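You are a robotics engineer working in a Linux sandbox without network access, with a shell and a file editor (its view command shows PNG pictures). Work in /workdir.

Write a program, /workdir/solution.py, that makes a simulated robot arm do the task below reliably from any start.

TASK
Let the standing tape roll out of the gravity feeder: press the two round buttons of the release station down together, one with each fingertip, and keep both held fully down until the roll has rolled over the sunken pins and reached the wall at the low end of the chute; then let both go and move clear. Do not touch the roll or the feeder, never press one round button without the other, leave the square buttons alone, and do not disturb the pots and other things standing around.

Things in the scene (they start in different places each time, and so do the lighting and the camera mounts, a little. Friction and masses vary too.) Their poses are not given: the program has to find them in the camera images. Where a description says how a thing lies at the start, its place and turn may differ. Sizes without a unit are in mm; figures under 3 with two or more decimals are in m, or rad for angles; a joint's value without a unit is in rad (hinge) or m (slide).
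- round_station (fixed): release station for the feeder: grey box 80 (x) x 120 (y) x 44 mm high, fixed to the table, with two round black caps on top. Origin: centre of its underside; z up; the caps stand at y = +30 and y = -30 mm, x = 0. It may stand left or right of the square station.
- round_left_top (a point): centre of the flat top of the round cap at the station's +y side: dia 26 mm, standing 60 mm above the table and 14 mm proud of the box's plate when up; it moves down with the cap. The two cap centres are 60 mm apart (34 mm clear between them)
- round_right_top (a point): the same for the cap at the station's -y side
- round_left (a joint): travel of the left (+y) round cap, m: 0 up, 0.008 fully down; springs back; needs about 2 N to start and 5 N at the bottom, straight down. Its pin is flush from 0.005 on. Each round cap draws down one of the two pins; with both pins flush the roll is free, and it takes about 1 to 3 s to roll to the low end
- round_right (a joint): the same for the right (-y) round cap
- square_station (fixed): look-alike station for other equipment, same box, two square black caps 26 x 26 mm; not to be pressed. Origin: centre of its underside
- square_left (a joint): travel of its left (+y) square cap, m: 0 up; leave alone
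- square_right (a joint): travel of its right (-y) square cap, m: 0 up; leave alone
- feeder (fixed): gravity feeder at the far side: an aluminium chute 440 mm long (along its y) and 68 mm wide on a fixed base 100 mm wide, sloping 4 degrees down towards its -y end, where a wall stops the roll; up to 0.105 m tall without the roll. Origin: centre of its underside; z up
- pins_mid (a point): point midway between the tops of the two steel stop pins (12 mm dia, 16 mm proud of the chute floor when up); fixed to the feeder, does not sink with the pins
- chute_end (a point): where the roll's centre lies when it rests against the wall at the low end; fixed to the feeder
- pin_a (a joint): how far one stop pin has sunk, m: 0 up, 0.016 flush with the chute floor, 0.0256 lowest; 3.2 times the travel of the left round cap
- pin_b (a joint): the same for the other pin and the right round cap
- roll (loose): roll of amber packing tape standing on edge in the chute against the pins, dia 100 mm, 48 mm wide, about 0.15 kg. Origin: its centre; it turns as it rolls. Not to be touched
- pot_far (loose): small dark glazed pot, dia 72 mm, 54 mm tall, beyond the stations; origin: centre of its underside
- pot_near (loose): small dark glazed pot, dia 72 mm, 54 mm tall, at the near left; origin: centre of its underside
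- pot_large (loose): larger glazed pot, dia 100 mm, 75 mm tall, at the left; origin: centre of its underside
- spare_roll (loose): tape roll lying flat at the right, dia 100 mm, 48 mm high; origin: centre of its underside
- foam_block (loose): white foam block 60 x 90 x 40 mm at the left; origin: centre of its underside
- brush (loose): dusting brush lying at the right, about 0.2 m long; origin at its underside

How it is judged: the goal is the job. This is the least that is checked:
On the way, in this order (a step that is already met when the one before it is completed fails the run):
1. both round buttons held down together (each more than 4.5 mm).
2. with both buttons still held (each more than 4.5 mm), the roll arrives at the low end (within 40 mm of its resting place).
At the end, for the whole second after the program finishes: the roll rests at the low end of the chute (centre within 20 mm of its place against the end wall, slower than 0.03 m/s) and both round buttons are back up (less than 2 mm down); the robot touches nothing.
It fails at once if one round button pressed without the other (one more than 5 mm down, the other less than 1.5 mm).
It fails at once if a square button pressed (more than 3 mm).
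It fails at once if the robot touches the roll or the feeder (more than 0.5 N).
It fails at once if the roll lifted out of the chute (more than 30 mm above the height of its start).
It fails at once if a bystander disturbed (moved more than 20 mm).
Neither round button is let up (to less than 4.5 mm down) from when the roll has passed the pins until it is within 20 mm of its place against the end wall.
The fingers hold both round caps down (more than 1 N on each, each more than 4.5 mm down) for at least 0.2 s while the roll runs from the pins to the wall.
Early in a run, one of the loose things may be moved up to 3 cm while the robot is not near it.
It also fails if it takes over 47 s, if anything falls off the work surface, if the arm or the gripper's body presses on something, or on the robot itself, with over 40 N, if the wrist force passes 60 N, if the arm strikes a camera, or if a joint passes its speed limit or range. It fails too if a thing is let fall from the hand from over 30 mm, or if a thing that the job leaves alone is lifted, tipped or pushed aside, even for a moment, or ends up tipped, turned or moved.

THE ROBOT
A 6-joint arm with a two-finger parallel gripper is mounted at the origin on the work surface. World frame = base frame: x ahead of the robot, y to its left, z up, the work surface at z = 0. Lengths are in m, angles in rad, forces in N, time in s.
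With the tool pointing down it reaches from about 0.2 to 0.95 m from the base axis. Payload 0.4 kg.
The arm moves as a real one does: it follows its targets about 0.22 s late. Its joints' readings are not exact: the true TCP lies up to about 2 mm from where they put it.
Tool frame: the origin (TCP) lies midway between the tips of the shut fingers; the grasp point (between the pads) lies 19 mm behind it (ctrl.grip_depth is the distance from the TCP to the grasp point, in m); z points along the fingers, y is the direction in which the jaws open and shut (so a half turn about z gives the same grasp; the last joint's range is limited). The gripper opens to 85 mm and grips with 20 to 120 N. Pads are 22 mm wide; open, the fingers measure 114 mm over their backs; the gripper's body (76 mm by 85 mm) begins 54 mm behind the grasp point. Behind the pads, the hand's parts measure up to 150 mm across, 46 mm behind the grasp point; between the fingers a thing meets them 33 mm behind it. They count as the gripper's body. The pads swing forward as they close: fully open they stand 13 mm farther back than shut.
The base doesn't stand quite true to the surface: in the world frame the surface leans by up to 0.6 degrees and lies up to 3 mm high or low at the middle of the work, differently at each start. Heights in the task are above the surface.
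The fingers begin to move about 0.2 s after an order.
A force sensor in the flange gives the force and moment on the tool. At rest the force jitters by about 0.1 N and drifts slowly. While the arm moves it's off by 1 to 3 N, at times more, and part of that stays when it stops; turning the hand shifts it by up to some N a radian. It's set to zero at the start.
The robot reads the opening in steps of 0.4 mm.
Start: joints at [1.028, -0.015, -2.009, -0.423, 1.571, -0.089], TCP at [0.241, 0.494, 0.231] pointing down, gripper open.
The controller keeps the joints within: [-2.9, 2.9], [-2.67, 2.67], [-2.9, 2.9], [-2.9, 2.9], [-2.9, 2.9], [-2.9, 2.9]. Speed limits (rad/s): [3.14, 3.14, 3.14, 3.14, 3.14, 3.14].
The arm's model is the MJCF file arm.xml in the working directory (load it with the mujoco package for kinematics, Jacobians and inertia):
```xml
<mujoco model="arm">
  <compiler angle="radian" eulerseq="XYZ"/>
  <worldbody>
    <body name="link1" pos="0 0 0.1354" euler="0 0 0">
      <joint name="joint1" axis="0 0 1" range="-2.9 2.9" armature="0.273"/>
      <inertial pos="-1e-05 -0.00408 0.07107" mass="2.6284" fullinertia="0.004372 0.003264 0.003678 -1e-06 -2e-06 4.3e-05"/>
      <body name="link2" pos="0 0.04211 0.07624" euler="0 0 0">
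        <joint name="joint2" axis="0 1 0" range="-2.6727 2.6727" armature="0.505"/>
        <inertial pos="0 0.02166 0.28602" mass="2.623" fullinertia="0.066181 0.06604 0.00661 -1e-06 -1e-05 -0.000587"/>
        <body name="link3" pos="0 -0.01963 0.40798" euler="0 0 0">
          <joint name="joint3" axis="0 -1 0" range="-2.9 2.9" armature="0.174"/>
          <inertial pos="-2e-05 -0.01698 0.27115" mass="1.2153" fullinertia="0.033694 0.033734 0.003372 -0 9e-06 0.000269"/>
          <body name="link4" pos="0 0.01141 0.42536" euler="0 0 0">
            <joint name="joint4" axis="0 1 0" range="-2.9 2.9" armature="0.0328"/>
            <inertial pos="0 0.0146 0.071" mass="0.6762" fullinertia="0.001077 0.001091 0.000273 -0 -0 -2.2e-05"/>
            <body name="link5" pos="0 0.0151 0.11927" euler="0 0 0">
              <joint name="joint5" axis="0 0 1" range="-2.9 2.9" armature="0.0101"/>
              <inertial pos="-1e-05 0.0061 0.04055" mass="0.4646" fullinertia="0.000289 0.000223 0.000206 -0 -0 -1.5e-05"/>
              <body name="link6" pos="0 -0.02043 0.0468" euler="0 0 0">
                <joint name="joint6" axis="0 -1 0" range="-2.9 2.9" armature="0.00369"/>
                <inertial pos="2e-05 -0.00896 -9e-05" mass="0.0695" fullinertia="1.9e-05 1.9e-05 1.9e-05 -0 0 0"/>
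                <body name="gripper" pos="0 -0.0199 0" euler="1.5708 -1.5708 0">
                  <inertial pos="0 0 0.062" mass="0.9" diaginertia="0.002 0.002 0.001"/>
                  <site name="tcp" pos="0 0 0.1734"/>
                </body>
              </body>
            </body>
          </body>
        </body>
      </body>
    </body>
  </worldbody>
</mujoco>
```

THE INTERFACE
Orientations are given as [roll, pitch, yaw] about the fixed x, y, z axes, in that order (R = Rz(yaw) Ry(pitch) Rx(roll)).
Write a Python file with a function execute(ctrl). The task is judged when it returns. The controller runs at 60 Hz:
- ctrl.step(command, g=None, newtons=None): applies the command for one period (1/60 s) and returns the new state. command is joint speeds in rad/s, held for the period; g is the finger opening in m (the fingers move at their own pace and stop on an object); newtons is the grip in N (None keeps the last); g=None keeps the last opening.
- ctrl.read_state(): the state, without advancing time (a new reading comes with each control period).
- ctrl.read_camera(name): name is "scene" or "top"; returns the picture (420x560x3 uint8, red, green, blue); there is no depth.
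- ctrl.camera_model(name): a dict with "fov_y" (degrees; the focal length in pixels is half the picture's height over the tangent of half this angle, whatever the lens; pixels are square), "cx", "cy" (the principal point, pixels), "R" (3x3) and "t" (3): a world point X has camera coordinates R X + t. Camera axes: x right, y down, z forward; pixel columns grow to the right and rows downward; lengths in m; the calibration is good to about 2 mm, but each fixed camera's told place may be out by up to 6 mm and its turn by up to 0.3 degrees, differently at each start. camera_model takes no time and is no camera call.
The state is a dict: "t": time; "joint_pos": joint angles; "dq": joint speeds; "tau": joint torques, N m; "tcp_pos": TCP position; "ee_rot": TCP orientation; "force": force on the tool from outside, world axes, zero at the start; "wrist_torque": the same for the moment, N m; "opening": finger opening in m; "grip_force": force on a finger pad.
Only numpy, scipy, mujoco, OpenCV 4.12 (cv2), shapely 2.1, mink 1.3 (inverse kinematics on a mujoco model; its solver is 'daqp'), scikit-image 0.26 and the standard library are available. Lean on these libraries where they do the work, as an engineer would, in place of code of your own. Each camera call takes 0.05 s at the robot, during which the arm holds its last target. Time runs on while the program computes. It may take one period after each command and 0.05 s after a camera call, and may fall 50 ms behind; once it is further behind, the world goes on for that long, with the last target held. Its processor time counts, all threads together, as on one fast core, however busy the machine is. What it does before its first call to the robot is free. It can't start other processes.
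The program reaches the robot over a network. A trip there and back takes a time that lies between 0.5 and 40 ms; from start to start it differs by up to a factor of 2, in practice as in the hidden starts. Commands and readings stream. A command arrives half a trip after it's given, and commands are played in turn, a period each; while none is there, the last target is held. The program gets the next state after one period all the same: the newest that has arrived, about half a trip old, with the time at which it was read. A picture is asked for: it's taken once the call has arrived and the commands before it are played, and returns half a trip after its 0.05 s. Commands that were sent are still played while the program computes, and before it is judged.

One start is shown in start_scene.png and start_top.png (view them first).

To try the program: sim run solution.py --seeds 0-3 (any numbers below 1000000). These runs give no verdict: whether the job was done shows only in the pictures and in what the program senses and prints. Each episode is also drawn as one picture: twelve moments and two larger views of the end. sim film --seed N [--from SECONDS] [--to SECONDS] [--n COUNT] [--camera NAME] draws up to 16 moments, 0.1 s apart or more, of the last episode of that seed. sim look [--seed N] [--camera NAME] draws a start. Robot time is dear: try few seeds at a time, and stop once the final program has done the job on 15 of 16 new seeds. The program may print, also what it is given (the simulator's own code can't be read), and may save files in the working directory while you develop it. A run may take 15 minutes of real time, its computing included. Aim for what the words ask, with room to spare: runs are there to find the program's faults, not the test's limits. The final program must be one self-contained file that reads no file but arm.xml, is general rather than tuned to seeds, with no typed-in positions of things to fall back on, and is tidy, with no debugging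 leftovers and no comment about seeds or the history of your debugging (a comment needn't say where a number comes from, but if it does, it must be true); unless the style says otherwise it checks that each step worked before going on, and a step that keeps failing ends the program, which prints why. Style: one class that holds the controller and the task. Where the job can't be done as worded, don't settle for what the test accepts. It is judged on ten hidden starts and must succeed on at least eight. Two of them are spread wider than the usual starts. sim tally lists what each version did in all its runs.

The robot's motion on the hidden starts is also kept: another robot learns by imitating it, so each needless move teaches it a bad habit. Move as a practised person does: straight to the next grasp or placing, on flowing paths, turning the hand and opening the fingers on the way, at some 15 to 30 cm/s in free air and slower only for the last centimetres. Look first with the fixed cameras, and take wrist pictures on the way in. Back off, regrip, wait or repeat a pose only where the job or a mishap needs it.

View /workdir/start_scene.png

View /workdir/start_top.png

```bash
cd /workdir; ls -la; sim --help; cat arm.xml | head -5; nproc
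```

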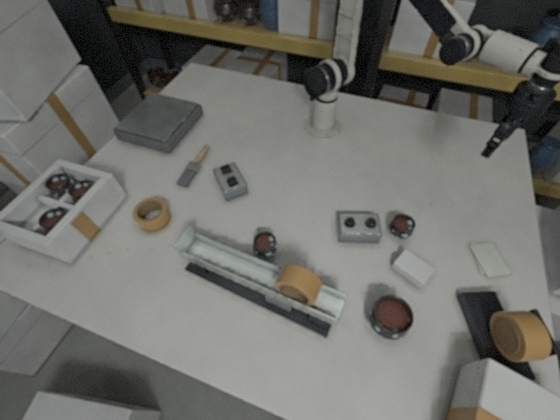

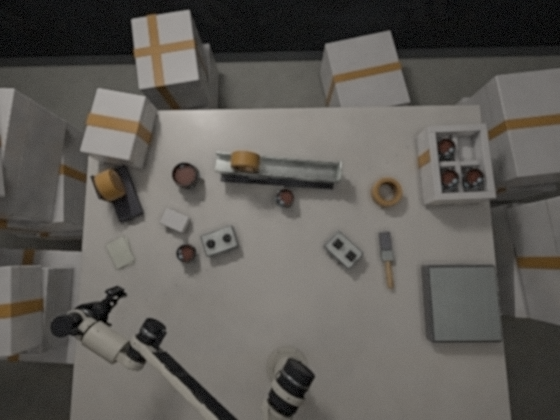

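```text
total 624
drwxr-xr-x  3 agent agent   4096 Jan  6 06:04 .
drwxr-xr-x 23 root  root    4096 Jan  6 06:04 ..
-rw-r--r--  1 agent agent   2070 Jan  1  1970 arm.xml
drwxr-xr-x  2 agent agent   4096 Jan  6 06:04 pics
-rw-r--r--  1 agent agent 319745 Jan  1  1970 start_scene.png
-rw-r--r--  1 agent agent 297462 Jan  1  1970 start_top.png
usage: sim [-h] {run,look,film,tally} ...

positional arguments:
  {run,look,film,tally}

options:
  -h, --help            show this help message and exit
<mujoco model="arm">
  <compiler angle="radian" eulerseq="XYZ"/>
  <worldbody>
    <body name="link1" pos="0 0 0.1354" euler="0 0 0">
      <joint name="joint1" axis="0 0 1" range="-2.9 2.9" armature="0.273"/>
4
```

```bash
cd /workdir; for c in run look film tally; do sim $c --help; done; ls pics; python -c "
import cv2
for n in ['scene','top']:
    im=cv2.imread(f'start_{n}.png');print(im.shape)
s=cv2.imread('start_scene.png')[140:300,180:420];t=cv2.imread('start_top.png')[130:290,160:400]
import numpy as np
cv2.imwrite('/tmp/z.png',cv2.resize(np.vstack([s,t]),None,fx=4,fy=4,interpolation=cv2.INTER_CUBIC))"
```

View /tmp/z.png

```text
usage: sim run [-h] [--seeds SEEDS] [--film] program

positional arguments:
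  program

options:
  -h, --help     show this help message and exit
  --seeds SEEDS
  --film
usage: sim look [-h] [--seed SEED] [--camera CAMERA]

options:
  -h, --help       show this help message and exit
  --seed SEED
  --camera CAMERA
usage: sim film [-h] [--seed SEED] [--from START] [--to STOP] [--n N]
                [--camera CAMERA]

options:
  -h, --help       show this help message and exit
  --seed SEED
  --from START
  --to STOP
  --n N
  --camera CAMERA
usage: sim tally [-h] [program]

positional arguments:
  program

options:
  -h, --help  show this help message and exit
(420, 560, 3)
(420, 560, 3)
```

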